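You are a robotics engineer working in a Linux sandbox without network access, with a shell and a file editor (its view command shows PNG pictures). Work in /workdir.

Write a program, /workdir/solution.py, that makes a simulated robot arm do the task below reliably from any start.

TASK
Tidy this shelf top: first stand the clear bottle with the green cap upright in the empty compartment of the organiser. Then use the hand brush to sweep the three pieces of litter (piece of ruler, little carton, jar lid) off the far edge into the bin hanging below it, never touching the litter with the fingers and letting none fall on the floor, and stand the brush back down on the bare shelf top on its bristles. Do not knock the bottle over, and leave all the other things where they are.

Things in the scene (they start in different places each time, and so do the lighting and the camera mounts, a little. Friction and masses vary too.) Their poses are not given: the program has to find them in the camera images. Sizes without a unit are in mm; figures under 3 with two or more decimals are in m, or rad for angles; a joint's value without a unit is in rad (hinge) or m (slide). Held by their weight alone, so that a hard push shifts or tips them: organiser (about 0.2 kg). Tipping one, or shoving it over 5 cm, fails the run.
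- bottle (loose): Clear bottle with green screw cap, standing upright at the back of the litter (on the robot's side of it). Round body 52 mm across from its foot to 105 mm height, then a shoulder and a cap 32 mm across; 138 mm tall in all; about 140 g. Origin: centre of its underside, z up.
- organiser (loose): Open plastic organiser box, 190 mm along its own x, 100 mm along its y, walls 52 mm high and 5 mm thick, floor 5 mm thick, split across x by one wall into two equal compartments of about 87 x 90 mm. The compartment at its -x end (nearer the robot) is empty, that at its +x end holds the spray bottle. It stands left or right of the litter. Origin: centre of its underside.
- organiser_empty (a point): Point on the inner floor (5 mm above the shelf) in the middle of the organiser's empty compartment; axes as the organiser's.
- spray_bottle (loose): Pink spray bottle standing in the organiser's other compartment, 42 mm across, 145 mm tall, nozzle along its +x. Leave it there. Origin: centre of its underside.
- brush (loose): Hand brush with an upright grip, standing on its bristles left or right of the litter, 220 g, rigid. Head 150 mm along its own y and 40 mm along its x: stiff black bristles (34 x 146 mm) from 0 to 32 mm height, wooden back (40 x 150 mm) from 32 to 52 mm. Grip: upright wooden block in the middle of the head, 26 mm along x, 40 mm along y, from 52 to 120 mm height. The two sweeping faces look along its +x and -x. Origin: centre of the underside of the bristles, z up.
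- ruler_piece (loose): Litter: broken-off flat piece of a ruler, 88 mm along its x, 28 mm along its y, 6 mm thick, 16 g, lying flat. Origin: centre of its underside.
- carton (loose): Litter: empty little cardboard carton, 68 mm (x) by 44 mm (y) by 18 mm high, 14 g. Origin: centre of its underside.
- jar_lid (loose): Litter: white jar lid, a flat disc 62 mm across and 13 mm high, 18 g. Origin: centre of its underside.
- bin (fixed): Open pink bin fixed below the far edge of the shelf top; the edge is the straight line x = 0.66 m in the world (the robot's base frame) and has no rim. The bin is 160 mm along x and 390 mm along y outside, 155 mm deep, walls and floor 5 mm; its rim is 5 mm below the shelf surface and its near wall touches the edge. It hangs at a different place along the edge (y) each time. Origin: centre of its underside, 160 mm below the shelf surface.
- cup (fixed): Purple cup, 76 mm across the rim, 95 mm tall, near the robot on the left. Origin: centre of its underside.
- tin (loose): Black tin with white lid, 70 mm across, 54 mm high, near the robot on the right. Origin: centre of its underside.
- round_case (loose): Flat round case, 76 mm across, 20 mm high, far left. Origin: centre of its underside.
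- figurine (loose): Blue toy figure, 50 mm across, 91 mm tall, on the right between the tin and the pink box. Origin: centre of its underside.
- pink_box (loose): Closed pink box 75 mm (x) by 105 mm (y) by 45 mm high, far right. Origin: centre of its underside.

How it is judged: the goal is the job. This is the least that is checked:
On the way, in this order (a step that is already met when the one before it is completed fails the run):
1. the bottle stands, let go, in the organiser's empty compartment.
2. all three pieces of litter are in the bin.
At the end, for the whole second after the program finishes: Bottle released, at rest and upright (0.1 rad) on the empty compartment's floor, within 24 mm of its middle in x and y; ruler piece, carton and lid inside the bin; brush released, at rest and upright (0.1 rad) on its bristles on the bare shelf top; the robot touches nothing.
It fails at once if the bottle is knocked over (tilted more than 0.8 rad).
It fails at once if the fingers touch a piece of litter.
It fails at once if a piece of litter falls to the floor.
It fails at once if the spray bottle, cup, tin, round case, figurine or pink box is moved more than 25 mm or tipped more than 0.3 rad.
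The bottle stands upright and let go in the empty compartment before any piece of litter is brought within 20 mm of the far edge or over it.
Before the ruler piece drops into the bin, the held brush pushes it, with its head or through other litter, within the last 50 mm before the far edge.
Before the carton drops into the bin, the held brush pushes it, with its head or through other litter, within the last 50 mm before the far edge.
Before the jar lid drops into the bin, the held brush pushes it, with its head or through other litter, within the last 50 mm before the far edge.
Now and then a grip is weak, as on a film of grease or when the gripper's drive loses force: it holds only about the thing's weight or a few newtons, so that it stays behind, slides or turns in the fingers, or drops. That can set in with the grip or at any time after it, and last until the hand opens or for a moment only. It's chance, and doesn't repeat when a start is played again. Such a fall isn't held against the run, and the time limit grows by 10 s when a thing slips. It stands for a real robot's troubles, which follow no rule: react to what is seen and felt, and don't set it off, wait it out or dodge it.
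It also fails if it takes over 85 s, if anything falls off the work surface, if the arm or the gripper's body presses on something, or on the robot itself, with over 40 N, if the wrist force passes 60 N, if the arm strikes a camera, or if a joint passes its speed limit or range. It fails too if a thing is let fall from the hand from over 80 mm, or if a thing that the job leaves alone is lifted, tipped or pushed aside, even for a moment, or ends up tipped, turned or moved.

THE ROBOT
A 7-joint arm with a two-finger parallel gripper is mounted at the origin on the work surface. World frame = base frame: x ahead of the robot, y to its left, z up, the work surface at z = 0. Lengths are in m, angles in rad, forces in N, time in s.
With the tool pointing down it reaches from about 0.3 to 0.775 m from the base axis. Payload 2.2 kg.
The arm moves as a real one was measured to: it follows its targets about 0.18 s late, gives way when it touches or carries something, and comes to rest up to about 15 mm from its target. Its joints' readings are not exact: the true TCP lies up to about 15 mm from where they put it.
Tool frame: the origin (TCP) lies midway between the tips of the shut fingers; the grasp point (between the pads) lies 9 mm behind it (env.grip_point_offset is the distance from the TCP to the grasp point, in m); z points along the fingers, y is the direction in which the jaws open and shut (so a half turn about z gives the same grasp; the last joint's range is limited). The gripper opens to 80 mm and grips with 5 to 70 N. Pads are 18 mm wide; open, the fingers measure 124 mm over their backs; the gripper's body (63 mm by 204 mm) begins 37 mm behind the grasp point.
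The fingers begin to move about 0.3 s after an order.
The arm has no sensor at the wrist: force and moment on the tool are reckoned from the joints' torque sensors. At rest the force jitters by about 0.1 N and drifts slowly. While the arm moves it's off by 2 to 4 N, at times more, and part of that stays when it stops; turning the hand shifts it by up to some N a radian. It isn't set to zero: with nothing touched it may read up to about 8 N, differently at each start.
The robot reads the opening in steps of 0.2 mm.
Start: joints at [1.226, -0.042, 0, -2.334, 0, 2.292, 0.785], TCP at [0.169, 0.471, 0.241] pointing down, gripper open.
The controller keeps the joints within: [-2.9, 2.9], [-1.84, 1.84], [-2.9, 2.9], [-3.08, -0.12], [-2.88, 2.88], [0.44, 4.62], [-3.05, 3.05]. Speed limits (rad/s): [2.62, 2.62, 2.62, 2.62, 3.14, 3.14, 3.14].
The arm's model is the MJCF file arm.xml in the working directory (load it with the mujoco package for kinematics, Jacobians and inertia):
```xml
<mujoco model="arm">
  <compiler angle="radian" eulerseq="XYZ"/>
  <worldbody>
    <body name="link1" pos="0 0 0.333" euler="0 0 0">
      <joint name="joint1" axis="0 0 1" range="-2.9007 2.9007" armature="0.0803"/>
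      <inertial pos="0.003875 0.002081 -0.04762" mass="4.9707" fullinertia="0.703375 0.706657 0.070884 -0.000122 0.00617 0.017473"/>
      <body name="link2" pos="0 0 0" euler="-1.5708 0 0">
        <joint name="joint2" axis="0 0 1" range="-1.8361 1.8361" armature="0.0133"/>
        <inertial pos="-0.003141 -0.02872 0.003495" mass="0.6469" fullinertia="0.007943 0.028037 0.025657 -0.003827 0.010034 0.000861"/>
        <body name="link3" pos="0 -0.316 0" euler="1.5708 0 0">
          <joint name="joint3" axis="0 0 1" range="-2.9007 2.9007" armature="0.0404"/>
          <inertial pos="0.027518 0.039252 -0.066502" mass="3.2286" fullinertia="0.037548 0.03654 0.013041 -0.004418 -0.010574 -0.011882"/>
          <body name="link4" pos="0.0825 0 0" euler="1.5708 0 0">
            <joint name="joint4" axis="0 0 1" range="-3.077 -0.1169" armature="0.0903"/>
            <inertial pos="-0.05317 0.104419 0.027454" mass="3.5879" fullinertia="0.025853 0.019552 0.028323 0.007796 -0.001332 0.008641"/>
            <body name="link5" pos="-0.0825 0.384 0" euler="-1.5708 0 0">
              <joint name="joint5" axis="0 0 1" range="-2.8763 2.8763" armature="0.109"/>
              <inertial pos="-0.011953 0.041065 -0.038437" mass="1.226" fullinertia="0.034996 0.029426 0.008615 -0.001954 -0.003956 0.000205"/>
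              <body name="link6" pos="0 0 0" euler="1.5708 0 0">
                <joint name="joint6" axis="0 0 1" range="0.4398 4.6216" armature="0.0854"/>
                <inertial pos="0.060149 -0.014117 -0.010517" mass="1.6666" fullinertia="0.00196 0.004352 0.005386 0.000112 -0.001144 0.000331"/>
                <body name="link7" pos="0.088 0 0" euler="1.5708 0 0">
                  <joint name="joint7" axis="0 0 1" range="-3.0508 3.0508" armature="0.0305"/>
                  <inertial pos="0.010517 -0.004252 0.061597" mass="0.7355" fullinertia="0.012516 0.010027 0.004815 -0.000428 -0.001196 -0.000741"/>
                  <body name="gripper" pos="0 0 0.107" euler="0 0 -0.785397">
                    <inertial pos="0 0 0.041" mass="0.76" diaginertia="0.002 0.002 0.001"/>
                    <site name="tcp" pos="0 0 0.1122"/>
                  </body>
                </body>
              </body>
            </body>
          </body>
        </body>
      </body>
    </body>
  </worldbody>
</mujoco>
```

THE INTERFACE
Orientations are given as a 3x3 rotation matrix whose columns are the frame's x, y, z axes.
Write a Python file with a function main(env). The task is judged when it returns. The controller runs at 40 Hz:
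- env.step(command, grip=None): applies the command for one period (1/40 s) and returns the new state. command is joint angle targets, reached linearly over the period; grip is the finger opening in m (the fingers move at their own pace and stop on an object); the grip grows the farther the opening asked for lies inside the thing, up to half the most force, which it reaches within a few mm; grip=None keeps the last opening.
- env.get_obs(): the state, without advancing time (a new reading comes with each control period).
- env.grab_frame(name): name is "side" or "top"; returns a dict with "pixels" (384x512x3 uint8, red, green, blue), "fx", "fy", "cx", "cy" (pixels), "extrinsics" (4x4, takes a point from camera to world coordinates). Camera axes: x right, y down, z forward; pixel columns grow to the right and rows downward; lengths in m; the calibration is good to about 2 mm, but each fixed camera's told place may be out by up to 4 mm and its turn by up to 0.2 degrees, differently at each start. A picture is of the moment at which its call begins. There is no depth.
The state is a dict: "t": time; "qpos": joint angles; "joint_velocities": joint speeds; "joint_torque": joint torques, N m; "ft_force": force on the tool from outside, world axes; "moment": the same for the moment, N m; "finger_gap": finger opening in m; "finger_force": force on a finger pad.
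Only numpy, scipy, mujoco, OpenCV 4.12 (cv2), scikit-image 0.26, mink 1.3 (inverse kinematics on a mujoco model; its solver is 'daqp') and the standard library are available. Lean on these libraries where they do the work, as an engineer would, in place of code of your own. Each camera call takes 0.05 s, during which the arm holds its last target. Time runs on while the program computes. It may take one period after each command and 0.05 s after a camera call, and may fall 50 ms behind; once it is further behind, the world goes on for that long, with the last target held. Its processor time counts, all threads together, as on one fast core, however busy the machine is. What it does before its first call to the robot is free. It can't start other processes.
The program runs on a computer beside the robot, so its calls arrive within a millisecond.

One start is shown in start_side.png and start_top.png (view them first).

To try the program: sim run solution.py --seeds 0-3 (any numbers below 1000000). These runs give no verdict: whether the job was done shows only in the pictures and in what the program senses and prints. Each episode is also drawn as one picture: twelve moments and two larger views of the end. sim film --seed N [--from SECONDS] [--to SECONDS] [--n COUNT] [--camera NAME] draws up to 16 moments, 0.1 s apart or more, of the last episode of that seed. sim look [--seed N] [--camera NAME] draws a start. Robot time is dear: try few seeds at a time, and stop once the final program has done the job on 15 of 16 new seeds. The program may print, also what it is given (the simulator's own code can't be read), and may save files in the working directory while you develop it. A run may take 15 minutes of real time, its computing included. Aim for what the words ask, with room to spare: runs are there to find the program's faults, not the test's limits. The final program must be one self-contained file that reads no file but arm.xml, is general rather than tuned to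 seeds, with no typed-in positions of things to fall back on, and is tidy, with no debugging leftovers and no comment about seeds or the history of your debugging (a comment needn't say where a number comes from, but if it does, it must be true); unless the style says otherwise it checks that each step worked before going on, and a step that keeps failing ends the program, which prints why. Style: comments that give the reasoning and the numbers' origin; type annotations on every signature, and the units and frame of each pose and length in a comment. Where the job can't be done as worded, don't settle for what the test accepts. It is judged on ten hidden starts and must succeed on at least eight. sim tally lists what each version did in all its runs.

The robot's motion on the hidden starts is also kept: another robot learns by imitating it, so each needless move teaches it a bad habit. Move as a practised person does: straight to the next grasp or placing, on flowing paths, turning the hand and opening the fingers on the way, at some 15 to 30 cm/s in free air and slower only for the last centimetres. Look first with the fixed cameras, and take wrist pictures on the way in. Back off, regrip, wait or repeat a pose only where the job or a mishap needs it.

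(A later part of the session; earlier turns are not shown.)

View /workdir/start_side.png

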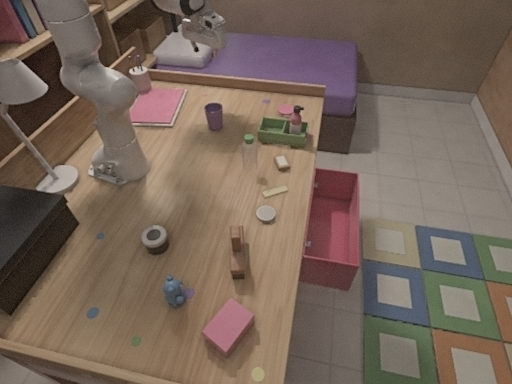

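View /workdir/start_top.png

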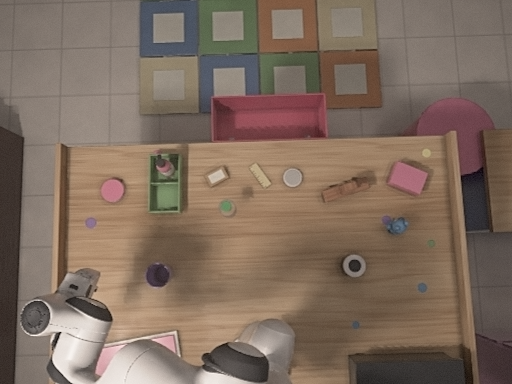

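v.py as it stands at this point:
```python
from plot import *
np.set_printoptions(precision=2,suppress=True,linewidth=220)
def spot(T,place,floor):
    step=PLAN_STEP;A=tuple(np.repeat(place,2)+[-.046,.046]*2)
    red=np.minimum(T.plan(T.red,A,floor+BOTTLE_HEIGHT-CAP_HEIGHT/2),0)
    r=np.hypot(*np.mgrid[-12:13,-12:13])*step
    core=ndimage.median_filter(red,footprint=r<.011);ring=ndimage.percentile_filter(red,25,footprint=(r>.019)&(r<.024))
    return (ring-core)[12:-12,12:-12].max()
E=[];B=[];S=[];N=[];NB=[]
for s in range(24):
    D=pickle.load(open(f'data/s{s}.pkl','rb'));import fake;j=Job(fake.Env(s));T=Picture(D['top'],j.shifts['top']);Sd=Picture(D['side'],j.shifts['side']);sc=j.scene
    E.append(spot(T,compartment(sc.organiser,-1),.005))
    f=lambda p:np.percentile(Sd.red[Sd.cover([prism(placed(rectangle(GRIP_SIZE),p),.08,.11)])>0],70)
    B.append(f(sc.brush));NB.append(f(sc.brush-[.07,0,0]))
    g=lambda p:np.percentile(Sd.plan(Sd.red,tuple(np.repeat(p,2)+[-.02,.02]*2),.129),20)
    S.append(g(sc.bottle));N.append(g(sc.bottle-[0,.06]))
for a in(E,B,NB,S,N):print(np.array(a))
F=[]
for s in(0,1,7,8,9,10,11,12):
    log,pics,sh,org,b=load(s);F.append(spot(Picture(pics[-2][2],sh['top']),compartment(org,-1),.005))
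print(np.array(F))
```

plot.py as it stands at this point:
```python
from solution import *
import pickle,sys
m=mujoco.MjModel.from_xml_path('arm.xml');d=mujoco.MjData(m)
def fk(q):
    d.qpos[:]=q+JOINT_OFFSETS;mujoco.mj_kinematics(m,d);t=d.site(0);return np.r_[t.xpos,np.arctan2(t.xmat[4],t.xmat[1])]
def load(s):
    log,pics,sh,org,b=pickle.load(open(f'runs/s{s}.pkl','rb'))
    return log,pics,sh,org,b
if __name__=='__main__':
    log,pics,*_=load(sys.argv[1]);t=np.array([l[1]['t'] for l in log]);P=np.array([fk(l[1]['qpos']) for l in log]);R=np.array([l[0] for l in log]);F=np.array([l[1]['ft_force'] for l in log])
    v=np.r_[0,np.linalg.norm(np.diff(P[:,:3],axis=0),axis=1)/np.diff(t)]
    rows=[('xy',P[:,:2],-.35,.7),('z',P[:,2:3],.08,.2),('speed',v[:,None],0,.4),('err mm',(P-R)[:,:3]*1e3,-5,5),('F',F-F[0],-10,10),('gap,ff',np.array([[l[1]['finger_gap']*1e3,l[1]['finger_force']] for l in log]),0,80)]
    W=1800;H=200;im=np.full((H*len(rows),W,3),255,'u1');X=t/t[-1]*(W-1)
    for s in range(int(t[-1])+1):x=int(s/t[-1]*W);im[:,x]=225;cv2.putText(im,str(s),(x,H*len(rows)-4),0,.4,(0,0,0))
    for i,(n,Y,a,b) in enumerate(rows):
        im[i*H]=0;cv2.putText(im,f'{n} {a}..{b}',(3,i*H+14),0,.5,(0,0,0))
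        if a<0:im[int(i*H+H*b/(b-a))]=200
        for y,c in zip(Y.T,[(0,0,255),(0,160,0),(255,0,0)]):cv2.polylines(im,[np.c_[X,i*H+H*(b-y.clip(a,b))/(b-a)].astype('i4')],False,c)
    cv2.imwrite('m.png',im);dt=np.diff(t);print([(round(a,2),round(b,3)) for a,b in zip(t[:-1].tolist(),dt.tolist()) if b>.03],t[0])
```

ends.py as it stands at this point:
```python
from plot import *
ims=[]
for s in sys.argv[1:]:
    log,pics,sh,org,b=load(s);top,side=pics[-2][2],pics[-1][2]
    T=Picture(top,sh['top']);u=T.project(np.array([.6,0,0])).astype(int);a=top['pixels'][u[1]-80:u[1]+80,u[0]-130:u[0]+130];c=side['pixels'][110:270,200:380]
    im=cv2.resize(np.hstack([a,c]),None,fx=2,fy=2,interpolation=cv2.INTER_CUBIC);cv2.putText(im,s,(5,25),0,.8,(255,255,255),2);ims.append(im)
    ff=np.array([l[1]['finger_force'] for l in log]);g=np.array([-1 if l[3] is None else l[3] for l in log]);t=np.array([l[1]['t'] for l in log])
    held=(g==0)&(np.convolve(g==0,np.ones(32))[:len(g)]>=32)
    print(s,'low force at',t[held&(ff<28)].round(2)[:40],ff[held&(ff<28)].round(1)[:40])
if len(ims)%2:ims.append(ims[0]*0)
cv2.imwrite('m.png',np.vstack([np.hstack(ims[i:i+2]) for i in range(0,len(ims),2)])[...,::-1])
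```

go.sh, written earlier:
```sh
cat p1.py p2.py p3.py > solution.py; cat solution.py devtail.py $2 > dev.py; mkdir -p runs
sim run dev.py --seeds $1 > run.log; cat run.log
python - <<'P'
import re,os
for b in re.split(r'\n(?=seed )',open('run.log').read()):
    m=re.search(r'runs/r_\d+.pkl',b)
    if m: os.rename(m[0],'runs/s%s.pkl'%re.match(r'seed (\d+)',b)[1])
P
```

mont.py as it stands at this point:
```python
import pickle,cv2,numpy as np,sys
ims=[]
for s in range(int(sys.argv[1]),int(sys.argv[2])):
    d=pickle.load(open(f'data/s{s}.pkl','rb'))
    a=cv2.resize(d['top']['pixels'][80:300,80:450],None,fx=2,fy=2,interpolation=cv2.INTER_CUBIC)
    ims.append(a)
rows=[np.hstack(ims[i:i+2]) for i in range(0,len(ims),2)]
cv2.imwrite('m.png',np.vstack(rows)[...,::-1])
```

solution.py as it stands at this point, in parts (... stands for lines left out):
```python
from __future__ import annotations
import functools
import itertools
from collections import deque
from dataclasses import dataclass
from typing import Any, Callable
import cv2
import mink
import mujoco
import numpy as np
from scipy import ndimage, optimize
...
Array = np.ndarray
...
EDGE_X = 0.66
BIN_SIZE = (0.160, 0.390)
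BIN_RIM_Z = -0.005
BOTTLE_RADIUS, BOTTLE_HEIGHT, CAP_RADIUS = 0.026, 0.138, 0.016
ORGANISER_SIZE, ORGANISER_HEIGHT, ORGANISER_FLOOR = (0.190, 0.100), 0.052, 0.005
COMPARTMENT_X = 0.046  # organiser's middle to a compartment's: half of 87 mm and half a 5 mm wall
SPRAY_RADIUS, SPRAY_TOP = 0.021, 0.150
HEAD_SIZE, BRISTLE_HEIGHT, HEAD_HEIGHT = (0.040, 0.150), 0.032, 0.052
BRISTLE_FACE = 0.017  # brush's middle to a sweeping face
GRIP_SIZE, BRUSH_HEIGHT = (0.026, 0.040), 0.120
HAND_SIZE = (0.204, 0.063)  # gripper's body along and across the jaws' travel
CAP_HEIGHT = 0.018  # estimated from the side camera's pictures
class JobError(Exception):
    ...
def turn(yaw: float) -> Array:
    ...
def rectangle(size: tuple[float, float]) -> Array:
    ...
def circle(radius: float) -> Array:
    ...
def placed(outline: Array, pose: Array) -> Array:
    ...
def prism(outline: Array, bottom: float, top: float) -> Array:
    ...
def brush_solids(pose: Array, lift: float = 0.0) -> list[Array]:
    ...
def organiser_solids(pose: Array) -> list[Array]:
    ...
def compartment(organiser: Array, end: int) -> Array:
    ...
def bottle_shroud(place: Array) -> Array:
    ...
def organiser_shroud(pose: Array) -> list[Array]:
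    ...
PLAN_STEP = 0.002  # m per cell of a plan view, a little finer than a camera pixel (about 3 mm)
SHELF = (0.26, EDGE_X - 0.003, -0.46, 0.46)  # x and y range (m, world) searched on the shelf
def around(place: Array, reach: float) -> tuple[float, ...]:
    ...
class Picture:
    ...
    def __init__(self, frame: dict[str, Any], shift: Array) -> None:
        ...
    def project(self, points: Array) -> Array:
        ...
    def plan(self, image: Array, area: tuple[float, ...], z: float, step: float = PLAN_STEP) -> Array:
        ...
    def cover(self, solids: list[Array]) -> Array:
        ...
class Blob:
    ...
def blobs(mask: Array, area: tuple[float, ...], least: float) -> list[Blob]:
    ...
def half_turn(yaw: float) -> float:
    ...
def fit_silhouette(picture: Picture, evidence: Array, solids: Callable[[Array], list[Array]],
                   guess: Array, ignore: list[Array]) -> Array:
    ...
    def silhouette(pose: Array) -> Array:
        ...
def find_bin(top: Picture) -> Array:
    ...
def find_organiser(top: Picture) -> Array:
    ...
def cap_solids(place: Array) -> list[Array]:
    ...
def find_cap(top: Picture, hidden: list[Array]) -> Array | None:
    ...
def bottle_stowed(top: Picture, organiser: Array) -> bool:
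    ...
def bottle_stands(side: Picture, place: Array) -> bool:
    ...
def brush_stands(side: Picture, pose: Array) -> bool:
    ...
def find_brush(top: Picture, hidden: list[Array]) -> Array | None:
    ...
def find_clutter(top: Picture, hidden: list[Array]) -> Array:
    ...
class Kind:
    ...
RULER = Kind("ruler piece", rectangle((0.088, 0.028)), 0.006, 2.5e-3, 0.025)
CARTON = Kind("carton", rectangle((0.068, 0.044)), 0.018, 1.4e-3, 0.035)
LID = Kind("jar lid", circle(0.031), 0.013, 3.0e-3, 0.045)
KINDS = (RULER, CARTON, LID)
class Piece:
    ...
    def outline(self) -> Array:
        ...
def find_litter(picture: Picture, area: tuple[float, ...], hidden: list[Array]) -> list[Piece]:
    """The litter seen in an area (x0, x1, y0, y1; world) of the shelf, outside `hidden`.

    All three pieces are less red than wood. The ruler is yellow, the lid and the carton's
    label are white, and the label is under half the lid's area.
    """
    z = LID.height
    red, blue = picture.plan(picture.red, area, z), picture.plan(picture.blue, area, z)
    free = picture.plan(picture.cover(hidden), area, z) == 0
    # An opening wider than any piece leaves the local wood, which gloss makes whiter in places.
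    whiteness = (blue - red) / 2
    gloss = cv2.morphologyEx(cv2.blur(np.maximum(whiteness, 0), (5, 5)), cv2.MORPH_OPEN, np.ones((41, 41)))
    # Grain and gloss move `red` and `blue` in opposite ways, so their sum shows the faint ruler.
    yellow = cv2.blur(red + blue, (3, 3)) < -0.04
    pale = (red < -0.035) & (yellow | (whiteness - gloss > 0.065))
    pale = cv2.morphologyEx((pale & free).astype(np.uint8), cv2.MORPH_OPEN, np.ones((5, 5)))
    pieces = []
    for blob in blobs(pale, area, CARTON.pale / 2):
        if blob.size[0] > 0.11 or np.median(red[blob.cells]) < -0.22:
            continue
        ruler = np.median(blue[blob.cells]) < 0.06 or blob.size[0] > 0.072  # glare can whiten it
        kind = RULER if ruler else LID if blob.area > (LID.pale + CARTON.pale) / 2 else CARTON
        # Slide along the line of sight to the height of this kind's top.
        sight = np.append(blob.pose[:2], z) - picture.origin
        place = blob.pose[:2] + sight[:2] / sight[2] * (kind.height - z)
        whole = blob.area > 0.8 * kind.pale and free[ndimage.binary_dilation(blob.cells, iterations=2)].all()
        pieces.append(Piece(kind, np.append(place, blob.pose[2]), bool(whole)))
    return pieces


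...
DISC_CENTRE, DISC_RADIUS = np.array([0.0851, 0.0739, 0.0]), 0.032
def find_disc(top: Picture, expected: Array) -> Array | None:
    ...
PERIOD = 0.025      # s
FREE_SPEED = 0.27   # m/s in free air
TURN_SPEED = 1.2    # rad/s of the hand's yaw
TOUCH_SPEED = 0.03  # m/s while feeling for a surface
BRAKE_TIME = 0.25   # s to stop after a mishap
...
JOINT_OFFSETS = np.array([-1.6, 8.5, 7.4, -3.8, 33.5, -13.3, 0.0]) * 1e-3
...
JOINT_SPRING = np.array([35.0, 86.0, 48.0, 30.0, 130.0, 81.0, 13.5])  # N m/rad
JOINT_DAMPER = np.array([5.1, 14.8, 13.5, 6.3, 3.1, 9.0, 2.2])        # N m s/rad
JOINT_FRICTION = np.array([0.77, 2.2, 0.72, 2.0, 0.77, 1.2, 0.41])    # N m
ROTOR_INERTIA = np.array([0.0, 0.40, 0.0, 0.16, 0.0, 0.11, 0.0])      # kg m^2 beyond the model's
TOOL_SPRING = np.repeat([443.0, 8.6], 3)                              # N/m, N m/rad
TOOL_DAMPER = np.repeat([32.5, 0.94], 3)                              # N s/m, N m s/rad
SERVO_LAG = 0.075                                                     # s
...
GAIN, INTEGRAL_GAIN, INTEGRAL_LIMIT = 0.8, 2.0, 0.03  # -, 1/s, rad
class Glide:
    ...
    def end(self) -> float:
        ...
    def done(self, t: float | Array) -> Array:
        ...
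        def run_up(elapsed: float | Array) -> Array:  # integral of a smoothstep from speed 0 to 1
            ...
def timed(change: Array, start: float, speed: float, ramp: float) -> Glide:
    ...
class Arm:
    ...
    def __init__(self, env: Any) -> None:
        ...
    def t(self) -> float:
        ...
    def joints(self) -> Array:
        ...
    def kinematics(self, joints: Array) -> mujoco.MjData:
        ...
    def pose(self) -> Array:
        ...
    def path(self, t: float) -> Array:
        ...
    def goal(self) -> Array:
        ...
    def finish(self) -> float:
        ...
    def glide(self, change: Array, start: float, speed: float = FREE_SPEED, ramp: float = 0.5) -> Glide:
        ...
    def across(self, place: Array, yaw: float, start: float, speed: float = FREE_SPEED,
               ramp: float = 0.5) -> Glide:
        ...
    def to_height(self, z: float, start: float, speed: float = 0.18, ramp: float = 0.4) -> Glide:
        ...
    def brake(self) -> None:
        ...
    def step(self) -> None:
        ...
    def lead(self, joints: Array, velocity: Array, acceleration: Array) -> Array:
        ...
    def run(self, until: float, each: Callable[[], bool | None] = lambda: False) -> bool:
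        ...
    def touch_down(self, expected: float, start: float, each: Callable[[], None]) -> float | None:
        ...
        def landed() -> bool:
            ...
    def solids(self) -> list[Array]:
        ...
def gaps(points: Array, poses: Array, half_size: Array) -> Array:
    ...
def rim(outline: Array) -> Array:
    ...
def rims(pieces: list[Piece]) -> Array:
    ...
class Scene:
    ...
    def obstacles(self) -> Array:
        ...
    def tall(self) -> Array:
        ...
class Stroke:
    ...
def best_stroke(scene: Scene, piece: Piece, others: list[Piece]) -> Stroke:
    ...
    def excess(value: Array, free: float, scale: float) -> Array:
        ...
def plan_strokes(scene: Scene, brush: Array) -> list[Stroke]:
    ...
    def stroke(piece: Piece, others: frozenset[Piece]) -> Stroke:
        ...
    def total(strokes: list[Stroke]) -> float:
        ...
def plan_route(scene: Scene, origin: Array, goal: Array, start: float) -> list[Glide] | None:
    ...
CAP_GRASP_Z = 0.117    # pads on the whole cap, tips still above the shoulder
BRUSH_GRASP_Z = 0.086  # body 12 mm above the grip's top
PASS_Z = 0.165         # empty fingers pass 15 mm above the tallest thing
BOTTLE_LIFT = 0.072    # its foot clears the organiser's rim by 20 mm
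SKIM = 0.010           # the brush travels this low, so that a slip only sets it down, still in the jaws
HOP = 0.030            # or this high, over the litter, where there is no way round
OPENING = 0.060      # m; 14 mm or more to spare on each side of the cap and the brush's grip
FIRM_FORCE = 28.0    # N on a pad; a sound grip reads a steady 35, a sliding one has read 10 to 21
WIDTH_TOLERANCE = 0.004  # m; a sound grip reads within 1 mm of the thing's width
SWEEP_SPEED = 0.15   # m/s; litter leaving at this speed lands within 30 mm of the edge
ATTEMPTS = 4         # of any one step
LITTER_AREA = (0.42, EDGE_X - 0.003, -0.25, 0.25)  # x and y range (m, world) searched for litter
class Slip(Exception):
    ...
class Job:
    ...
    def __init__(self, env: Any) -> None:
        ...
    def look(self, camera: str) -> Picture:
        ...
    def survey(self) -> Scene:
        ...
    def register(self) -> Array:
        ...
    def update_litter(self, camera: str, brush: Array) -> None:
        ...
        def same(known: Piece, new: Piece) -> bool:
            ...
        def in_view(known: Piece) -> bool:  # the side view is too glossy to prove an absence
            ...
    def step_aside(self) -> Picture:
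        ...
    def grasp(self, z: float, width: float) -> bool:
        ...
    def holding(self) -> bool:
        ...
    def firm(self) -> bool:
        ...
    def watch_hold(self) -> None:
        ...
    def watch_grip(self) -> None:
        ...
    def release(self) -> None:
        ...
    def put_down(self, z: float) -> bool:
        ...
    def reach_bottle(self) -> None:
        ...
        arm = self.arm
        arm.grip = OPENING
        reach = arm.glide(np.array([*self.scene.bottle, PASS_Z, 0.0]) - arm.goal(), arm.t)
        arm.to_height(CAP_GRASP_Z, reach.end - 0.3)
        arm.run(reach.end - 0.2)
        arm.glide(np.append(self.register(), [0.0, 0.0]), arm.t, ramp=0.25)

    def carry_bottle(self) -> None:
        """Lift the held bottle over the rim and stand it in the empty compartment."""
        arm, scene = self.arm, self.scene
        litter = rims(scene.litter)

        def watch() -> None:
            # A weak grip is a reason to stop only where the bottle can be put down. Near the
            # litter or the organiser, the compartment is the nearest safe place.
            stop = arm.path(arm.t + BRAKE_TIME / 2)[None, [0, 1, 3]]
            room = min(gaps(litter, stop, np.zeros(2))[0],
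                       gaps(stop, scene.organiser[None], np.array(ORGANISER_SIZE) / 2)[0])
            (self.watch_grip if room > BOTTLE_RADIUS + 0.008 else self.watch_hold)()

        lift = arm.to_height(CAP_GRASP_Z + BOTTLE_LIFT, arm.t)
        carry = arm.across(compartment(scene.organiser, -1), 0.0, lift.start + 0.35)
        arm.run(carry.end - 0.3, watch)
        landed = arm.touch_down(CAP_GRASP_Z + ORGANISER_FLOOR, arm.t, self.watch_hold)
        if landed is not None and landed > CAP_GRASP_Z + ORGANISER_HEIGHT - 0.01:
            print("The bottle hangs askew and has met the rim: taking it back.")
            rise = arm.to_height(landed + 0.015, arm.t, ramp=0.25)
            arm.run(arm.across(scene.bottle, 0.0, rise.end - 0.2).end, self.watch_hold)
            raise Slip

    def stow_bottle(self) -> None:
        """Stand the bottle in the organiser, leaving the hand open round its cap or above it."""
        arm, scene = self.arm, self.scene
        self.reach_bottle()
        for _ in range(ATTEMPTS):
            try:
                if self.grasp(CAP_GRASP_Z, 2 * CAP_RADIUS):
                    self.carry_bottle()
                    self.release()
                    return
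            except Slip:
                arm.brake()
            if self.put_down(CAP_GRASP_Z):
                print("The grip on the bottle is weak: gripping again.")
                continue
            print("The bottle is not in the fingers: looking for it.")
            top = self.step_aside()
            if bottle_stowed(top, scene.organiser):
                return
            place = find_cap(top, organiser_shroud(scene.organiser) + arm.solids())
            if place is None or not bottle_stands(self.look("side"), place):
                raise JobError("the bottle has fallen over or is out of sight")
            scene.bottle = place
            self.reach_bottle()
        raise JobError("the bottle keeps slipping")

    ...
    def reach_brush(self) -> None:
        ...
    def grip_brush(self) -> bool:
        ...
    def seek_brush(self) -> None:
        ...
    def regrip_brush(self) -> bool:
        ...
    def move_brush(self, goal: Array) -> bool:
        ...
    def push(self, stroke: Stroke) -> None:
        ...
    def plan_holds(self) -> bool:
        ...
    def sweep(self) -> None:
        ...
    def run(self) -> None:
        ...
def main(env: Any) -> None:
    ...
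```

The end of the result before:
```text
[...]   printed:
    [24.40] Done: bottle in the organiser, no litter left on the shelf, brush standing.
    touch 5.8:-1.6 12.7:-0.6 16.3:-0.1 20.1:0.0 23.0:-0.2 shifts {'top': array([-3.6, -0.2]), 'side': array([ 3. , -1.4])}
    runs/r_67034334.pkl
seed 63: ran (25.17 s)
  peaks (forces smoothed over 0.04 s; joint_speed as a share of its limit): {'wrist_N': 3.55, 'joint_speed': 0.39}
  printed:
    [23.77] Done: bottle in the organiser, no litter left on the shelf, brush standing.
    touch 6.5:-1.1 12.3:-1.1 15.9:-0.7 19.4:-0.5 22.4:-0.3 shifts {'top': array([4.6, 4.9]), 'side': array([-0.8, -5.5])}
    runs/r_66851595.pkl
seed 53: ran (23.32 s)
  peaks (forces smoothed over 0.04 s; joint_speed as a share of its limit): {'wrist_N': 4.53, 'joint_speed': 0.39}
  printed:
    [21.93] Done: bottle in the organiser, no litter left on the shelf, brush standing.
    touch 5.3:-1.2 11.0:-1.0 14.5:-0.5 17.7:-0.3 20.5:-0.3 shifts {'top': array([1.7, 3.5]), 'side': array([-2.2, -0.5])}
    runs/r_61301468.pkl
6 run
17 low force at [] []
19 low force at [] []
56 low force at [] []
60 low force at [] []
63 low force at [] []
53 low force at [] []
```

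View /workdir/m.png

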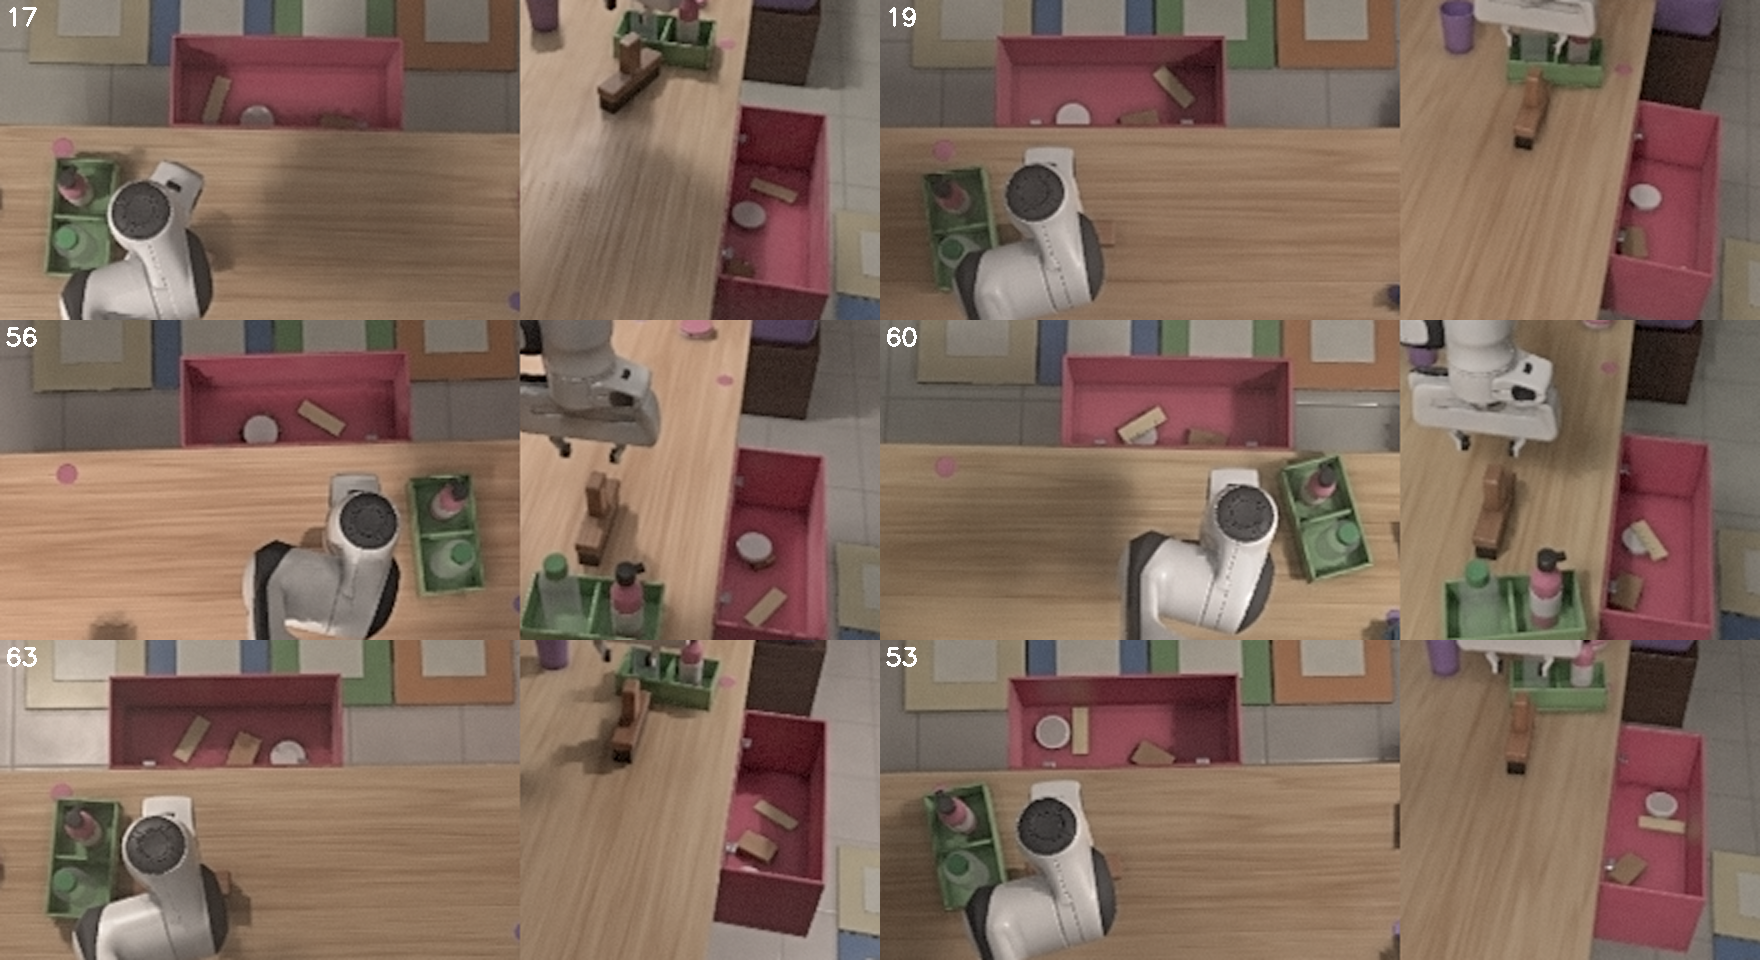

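```bash
cd /workdir; cat > v.py <<'E'
import solution as S,fake,numpy as np,cv2
from solution import *
R=[]
for s in range(64):
    j=S.Job(fake.Env(s));sc=j.scene;r=[p for p in sc.litter if p.kind is RULER][0]
    for c in('top','side'):
        P=j.look(c);m=P.cover([prism(placed(rectangle((.07,.016)),r.pose),.006,.006)])>0
        o=(P.cover([prism(placed(rectangle((.12,.06)),r.pose),.006,.006)])>0)&(P.cover([prism(placed(rectangle((.1,.04)),r.pose),.006,.006)])==0)
        R.append((np.median((P.red+P.blue)[m]),s,c,P,[round(float(np.median(x[k])),3) for x in(P.red,P.blue,P.light) for k in(m,o)]))
R.sort(key=lambda x:-x[0]);rows=[]
for v,s,c,P,i in R[:10]:
    print(round(v,3),s,c,i);pl=lambda x:P.plan(x,LITTER_AREA,.01)[::-1,::-1]
    y=cv2.blur(pl(P.red+P.blue),(3,3));loc=ndimage.median_filter(y[::4,::4],13);loc=cv2.resize(loc,y.shape[::-1])
    rows.append(np.hstack([np.exp(pl(P.light)),128+1000*pl(P.red),128+1000*pl(P.blue),128+1500*y,128+1500*(y-loc),255*(y-loc<-.03)]))
cv2.imwrite('m.png',np.vstack(rows).clip(0,255).astype('u1'))
E
python v.py
```

View /workdir/m.png

```text
-0.021 37 side [-0.058, -0.014, 0.039, 0.022, 5.245, 5.086]
-0.025 13 side [-0.105, -0.025, 0.082, 0.029, 5.26, 4.993]
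-0.036 24 side [-0.067, 0.0, 0.033, 0.008, 5.142, 4.942]
-0.038 32 side [-0.07, -0.031, 0.032, 0.037, 5.252, 5.079]
-0.042 40 side [-0.079, -0.018, 0.035, 0.016, 5.228, 5.039]
-0.042 58 side [-0.054, 0.006, 0.012, -0.013, 4.898, 4.722]
-0.042 48 side [-0.071, -0.022, 0.028, 0.029, 5.197, 4.969]
-0.044 58 top [-0.058, 0.002, 0.013, -0.001, 4.911, 4.744]
-0.046 60 side [-0.069, 0.006, 0.024, -0.017, 5.068, 4.836]
-0.049 45 side [-0.068, -0.016, 0.02, 0.002, 5.058, 4.907]
```

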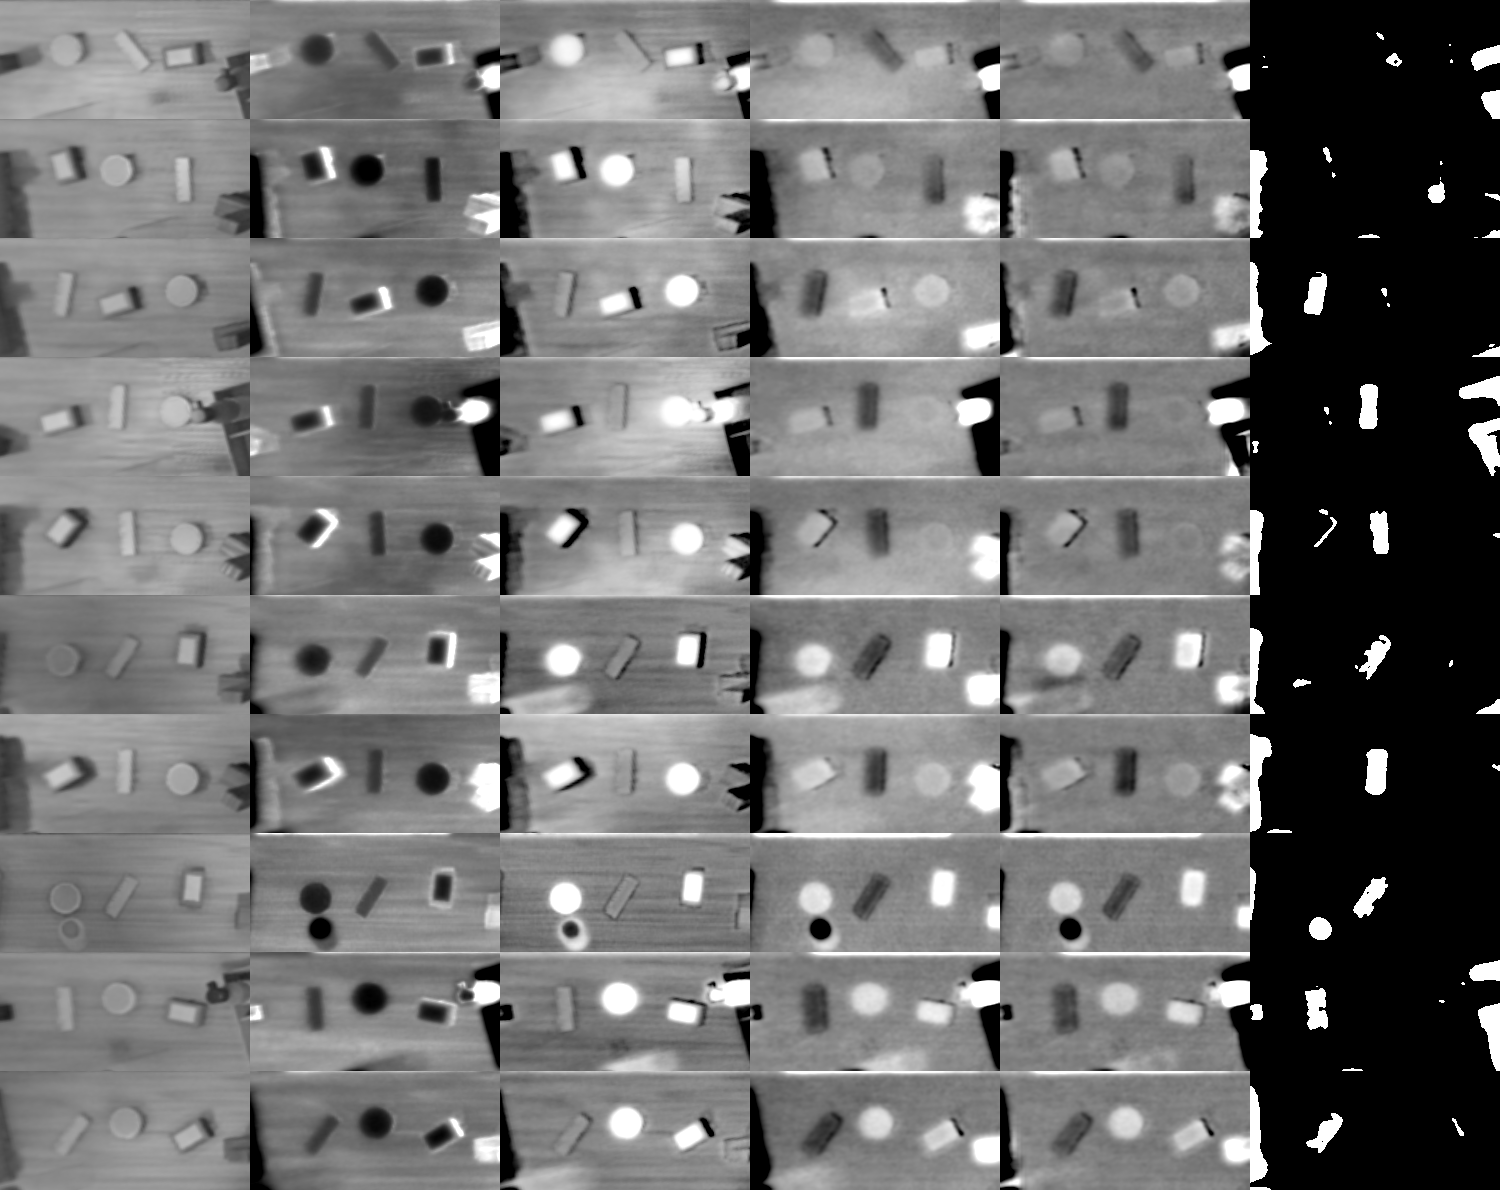

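```bash
cd /workdir; python - <<'E'
def rep(s,a,b):
    assert a in s,a
    return s.replace(a,b)
s=open('p1.py').read()
a=s.index("    red, blue = picture.plan(picture.red, area, z), picture.plan(picture.blue, area, z)");b=s.index("    pale = cv2.morphologyEx((pale")
s=s[:a]+'''    free = picture.plan(picture.cover(hidden), area, z) == 0

    def local(ratio: Array) -> Array:  # less the wood of the 100 mm round about: light and gloss vary
        plan = picture.plan(ratio, area, z) * free
        return plan - cv2.resize(ndimage.median_filter(plan[::4, ::4], 13), plan.shape[::-1])

    red, blue = local(picture.red), local(picture.blue)
    # Grain and gloss move `red` and `blue` in opposite ways, so adding them shows the ruler even
    # at its faintest, a `red` of -0.045.
    yellow = (red + 0.5 * blue < -0.024) & (red + blue < -0.012) & (red < -0.02)
    pale = yellow | ((blue - red > 0.12) & (red < -0.035))
'''+s[b:]
open('p1.py','w').write(s)
E
cat p1.py p2.py p3.py > solution.py; cat > tl.py <<'E'
import solution as S,fake,numpy as np,collections,glob,time
from plot import load
A=collections.defaultdict(list);ob=S.blobs;last=[];T=[]
def b(*a):
    r=ob(*a);last[:]=r;return r
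S.blobs=b
def chk(tag,c,P,hid,truth,n=None):
    t=time.process_time();L=S.find_litter(P,S.LITTER_AREA,hid);T.append(time.process_time()-t)
    if n and len(L)!=n:print(tag,c,'count',len(L))
    for p in L:
        bl=min(last,key=lambda x:np.linalg.norm((x.pose-p.pose)[:2]))
        if n:A[c,p.kind.name].append((bl.area*1e3,bl.size[0]*1e3))
        q=min(truth,key=lambda q:np.linalg.norm((p.pose-q.pose)[:2]));e=np.linalg.norm((p.pose-q.pose)[:2])
        if e>(.006 if p.whole else .025) or p.whole and q.kind is not p.kind:print(tag,c,p.kind.name,p.pose.round(3),round(e,3),p.whole,bl.area)
for s in range(64):
    j=S.Job(fake.Env(s));sc=j.scene;hid=S.organiser_shroud(sc.organiser)+[S.bottle_shroud(sc.bottle)]
    for c in('top','side'):chk(s,c,j.look(c),hid,sc.litter,3)
for k,v in A.items():print(k,np.percentile(v,[0,5,50,100],axis=0).T.round(1).tolist())
arm=j.arm
for fn in glob.glob('runs/s*.pkl'):
    log,pics,sh,org,_=load(fn[6:-4]);P=S.Picture(pics[0][2],sh['top']);hid=S.organiser_shroud(org)
    truth=S.find_litter(P,S.LITTER_AREA,hid+[S.bottle_shroud(S.find_cap(P,hid))])
    for n,o,f in pics[2:-2]:
        arm.state=o
        if o['t']>9 and arm.pose()[2]<.14:chk((fn,round(o['t'],1)),n,S.Picture(f,sh[n]),hid+arm.solids()+[S.prism(S.placed(S.rectangle((.05,.16)),arm.pose()[[0,1,3]]),0,.062)],truth)
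print(len(T),max(T),np.mean(T))
E
OMP_NUM_THREADS=1 python tl.py
```

```text
37 side carton [0.558 0.107 1.088] 0.006 True 0.001892
56 side carton [0.557 0.126 0.817] 0.002 True 0.0021639999999999997
('top', 'jar lid') [[2.4, 3.0, 3.2, 3.4], [54.3, 54.6, 55.8, 60.8]]
('top', 'ruler piece') [[2.3, 2.6, 2.8, 3.2], [75.4, 86.0, 89.0, 93.9]]
('top', 'carton') [[1.4, 1.5, 1.8, 2.1], [47.8, 48.6, 51.9, 56.5]]
('side', 'ruler piece') [[1.6, 2.4, 3.0, 3.5], [73.8, 83.5, 88.1, 91.8]]
('side', 'jar lid') [[2.4, 2.8, 3.3, 3.9], [49.3, 54.1, 58.3, 67.1]]
('side', 'carton') [[0.9, 1.2, 1.8, 2.2], [39.5, 43.5, 50.8, 58.6]]
('runs/s56.pkl', 11.1) side carton [0.559 0.129 0.928] 0.001 True 0.001952
('runs/s17.pkl', 10.8) side ruler piece [0.567 0.131 2.48 ] 0.03 False 0.0007599999999999999
('runs/s11.pkl', 14.1) side ruler piece [0.592 0.111 1.694] 0.035 False 0.000704
('runs/s60.pkl', 11.9) side ruler piece [ 0.573  0.123 -2.624] 0.029 False 0.000768
250 0.011895738000000655 0.008487546860000013
```

```bash
cd /workdir; python - <<'E'
def rep(s,a,b):
    assert a in s,a
    return s.replace(a,b)
s=open('p1.py').read()
s=rep(s,'''    pale = yellow | ((blue - red > 0.12) & (red < -0.035))
    pale = cv2.morphologyEx((pale & free)''','''    white = (blue - red > 0.12) & (red < -0.035)
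    pale = cv2.morphologyEx(((yellow | white) & free)''')
s=rep(s,"        kind = RULER if ruler else LID if blob.area > (LID.pale + CARTON.pale) / 2 else CARTON","        white_area = white[blob.cells].sum() * PLAN_STEP ** 2\n        kind = RULER if ruler else LID if white_area > (LID.pale + CARTON.pale) / 2 else CARTON")
s=rep(s,"and the label is under half the lid's area","and the label has about half the lid's area")
open('p1.py','w').write(s)
E
cat p1.py p2.py p3.py > solution.py; OMP_NUM_THREADS=1 python tl.py; python tall.py
python - <<'E'
import pickle
s=open('f1.py').read();s=s[:s.index('PLANS=')]
P={13:[('carry_bottle',-.1,'drop',.45),('push',.3,'drop',.6)],
20:[('carry_bottle',1.2,'drop',.4)],
4:[('carry_bottle',.05,'weak',9),('push',1.1,'weak',9)]}
open('f1.py','w').write(s+'PLANS=%r\n'%{int(pickle.load(open(f'data/s{s}.pkl','rb'))['top']['pixels'].sum()):v for s,v in P.items()})
E
bash go.sh 13,20,4 f1.py | grep -v drawn; python ends.py 13 20 4
```

View /workdir/m.png

```text
37 side carton [0.558 0.107 1.088] 0.006 True 0.001892
('top', 'jar lid') [[2.8, 3.1, 3.2, 3.4], [54.3, 54.6, 55.7, 57.2]]
('top', 'ruler piece') [[2.3, 2.6, 2.8, 3.2], [75.4, 86.0, 89.0, 93.9]]
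('top', 'carton') [[1.4, 1.5, 1.8, 2.5], [47.8, 48.6, 51.9, 60.8]]
('side', 'ruler piece') [[1.6, 2.4, 3.0, 3.5], [73.8, 83.5, 88.1, 91.8]]
('side', 'jar lid') [[2.5, 2.9, 3.3, 3.9], [49.3, 54.1, 58.3, 67.1]]
('side', 'carton') [[0.9, 1.2, 1.8, 2.4], [39.5, 43.6, 51.0, 58.6]]
('runs/s17.pkl', 10.8) side ruler piece [0.567 0.131 2.48 ] 0.03 False 0.0007599999999999999
('runs/s11.pkl', 14.1) side ruler piece [0.592 0.111 1.694] 0.035 False 0.000704
('runs/s60.pkl', 11.9) side ruler piece [ 0.573  0.123 -2.624] 0.029 False 0.000768
250 0.013789721000000199 0.00864929745999998
8 hop 1 [('jar', 1.8, 0.55, -127), ('rul', 0.0, 0.0, -65), ('car', 0.0, 0.0, 64)]
17 hop 0 [('car', 0.0, 0.0, -79), ('jar', 0.0, 0.0, 52), ('rul', 1.5, -0.5, 109)]
19 hop 0 [('rul', 2.0, 0.4, -129), ('car', 0.0, 0.0, -52), ('jar', 0.0, 0.0, 73)]
32 side 3 [('carton', array([ 551., -113., 3083.]), False)] False True True
37 side 3 [('carton', array([ 558.,  107., 1088.]), True)] False True True
43 hop 0 [('car', 2.0, -0.35, 128), ('rul', 0.3, -0.1, 37), ('jar', 0.0, 0.0, -54)]
46 hop 0 [('jar', 1.8, -0.4, 125), ('car', 0.0, -0.05, 47), ('rul', 0.0, 0.0, -61)]
56 hop 0 [('car', 2.0, -0.55, 128), ('jar', 0.0, 0.0, 67), ('rul', 0.0, 0.0, -59)]
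60 hop 1 [('jar', 0.0, 0.0, 68), ('rul', 0.3, -0.6, 101), ('car', 0.0, 0.0, -64)]
63 hop 0 [('jar', 2.2, 0.35, -128), ('car', 0.0, 0.0, -70), ('rul', 0.0, 0.0, 72)]
seed 13: ran (34.78 s)
  peaks (forces smoothed over 0.04 s; joint_speed as a share of its limit): {'wrist_N': 8.46, 'joint_speed': 0.39}
  printed:
    [3.52] FAULT carry_bottle drop
    [3.95] The bottle is not in the fingers: looking for it.
    [16.48] FAULT push drop
    [16.90] The brush has slipped: standing it down to grip again.
    [16.90] The brush is not in the fingers: looking for it.
    [21.75] The litter is not as expected: planning anew.
    [33.38] Done: bottle in the organiser, no litter left on the shelf, brush standing.
    touch 10.5:3.9 16.2:-0.8 22.9:-0.1 26.0:-0.1 29.2:0.1 32.0:-0.0 shifts {'top': array([-3.2, -1.3]), 'side': array([ 3.8, -1.3])}
    runs/r_60621370.pkl
seed 20: ran (23.95 s)
  peaks (forces smoothed over 0.04 s; joint_speed as a share of its limit): {'wrist_N': 7.37, 'joint_speed': 0.39}
  printed:
    [4.85] FAULT carry_bottle drop
    [5.28] The bottle is not in the fingers: looking for it.
    [22.55] Done: bottle in the organiser, no litter left on the shelf, brush standing.
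    touch 11.5:0.1 14.9:-0.2 18.2:-0.0 21.1:0.0 shifts {'top': array([-0.8,  2.5]), 'side': array([-2.2,  5.4])}
    runs/r_61184588.pkl
seed 4: ran (29.35 s)
  peaks (forces smoothed over 0.04 s; joint_speed as a share of its limit): {'wrist_N': 6.82, 'joint_speed': 0.39}
  printed:
    [2.95] FAULT carry_bottle weak
    [5.15] The grip on the bottle is weak: gripping again.
    [13.03] The brush has slipped: standing it down to grip again.
    [16.05] FAULT push weak
    [16.75] The brush has slipped: standing it down to grip again.
    [27.95] Done: bottle in the organiser, no litter left on the shelf, brush standing.
    touch 4.6:-1.4 7.5:-1.2 13.0:5.8 13.3:5.4 17.1:1.6 20.1:0.2 23.6:0.1 26.6:-0.1 shifts {'top': array([2. , 0.9]), 'side': array([0.9, 1.1])}
    runs/r_63564867.pkl
3 run
13 low force at [10.02 10.05 10.07 10.1  10.12] [19.7 12.7 10.9 10.4 10.2]
20 low force at [] []
4 low force at [] []
```

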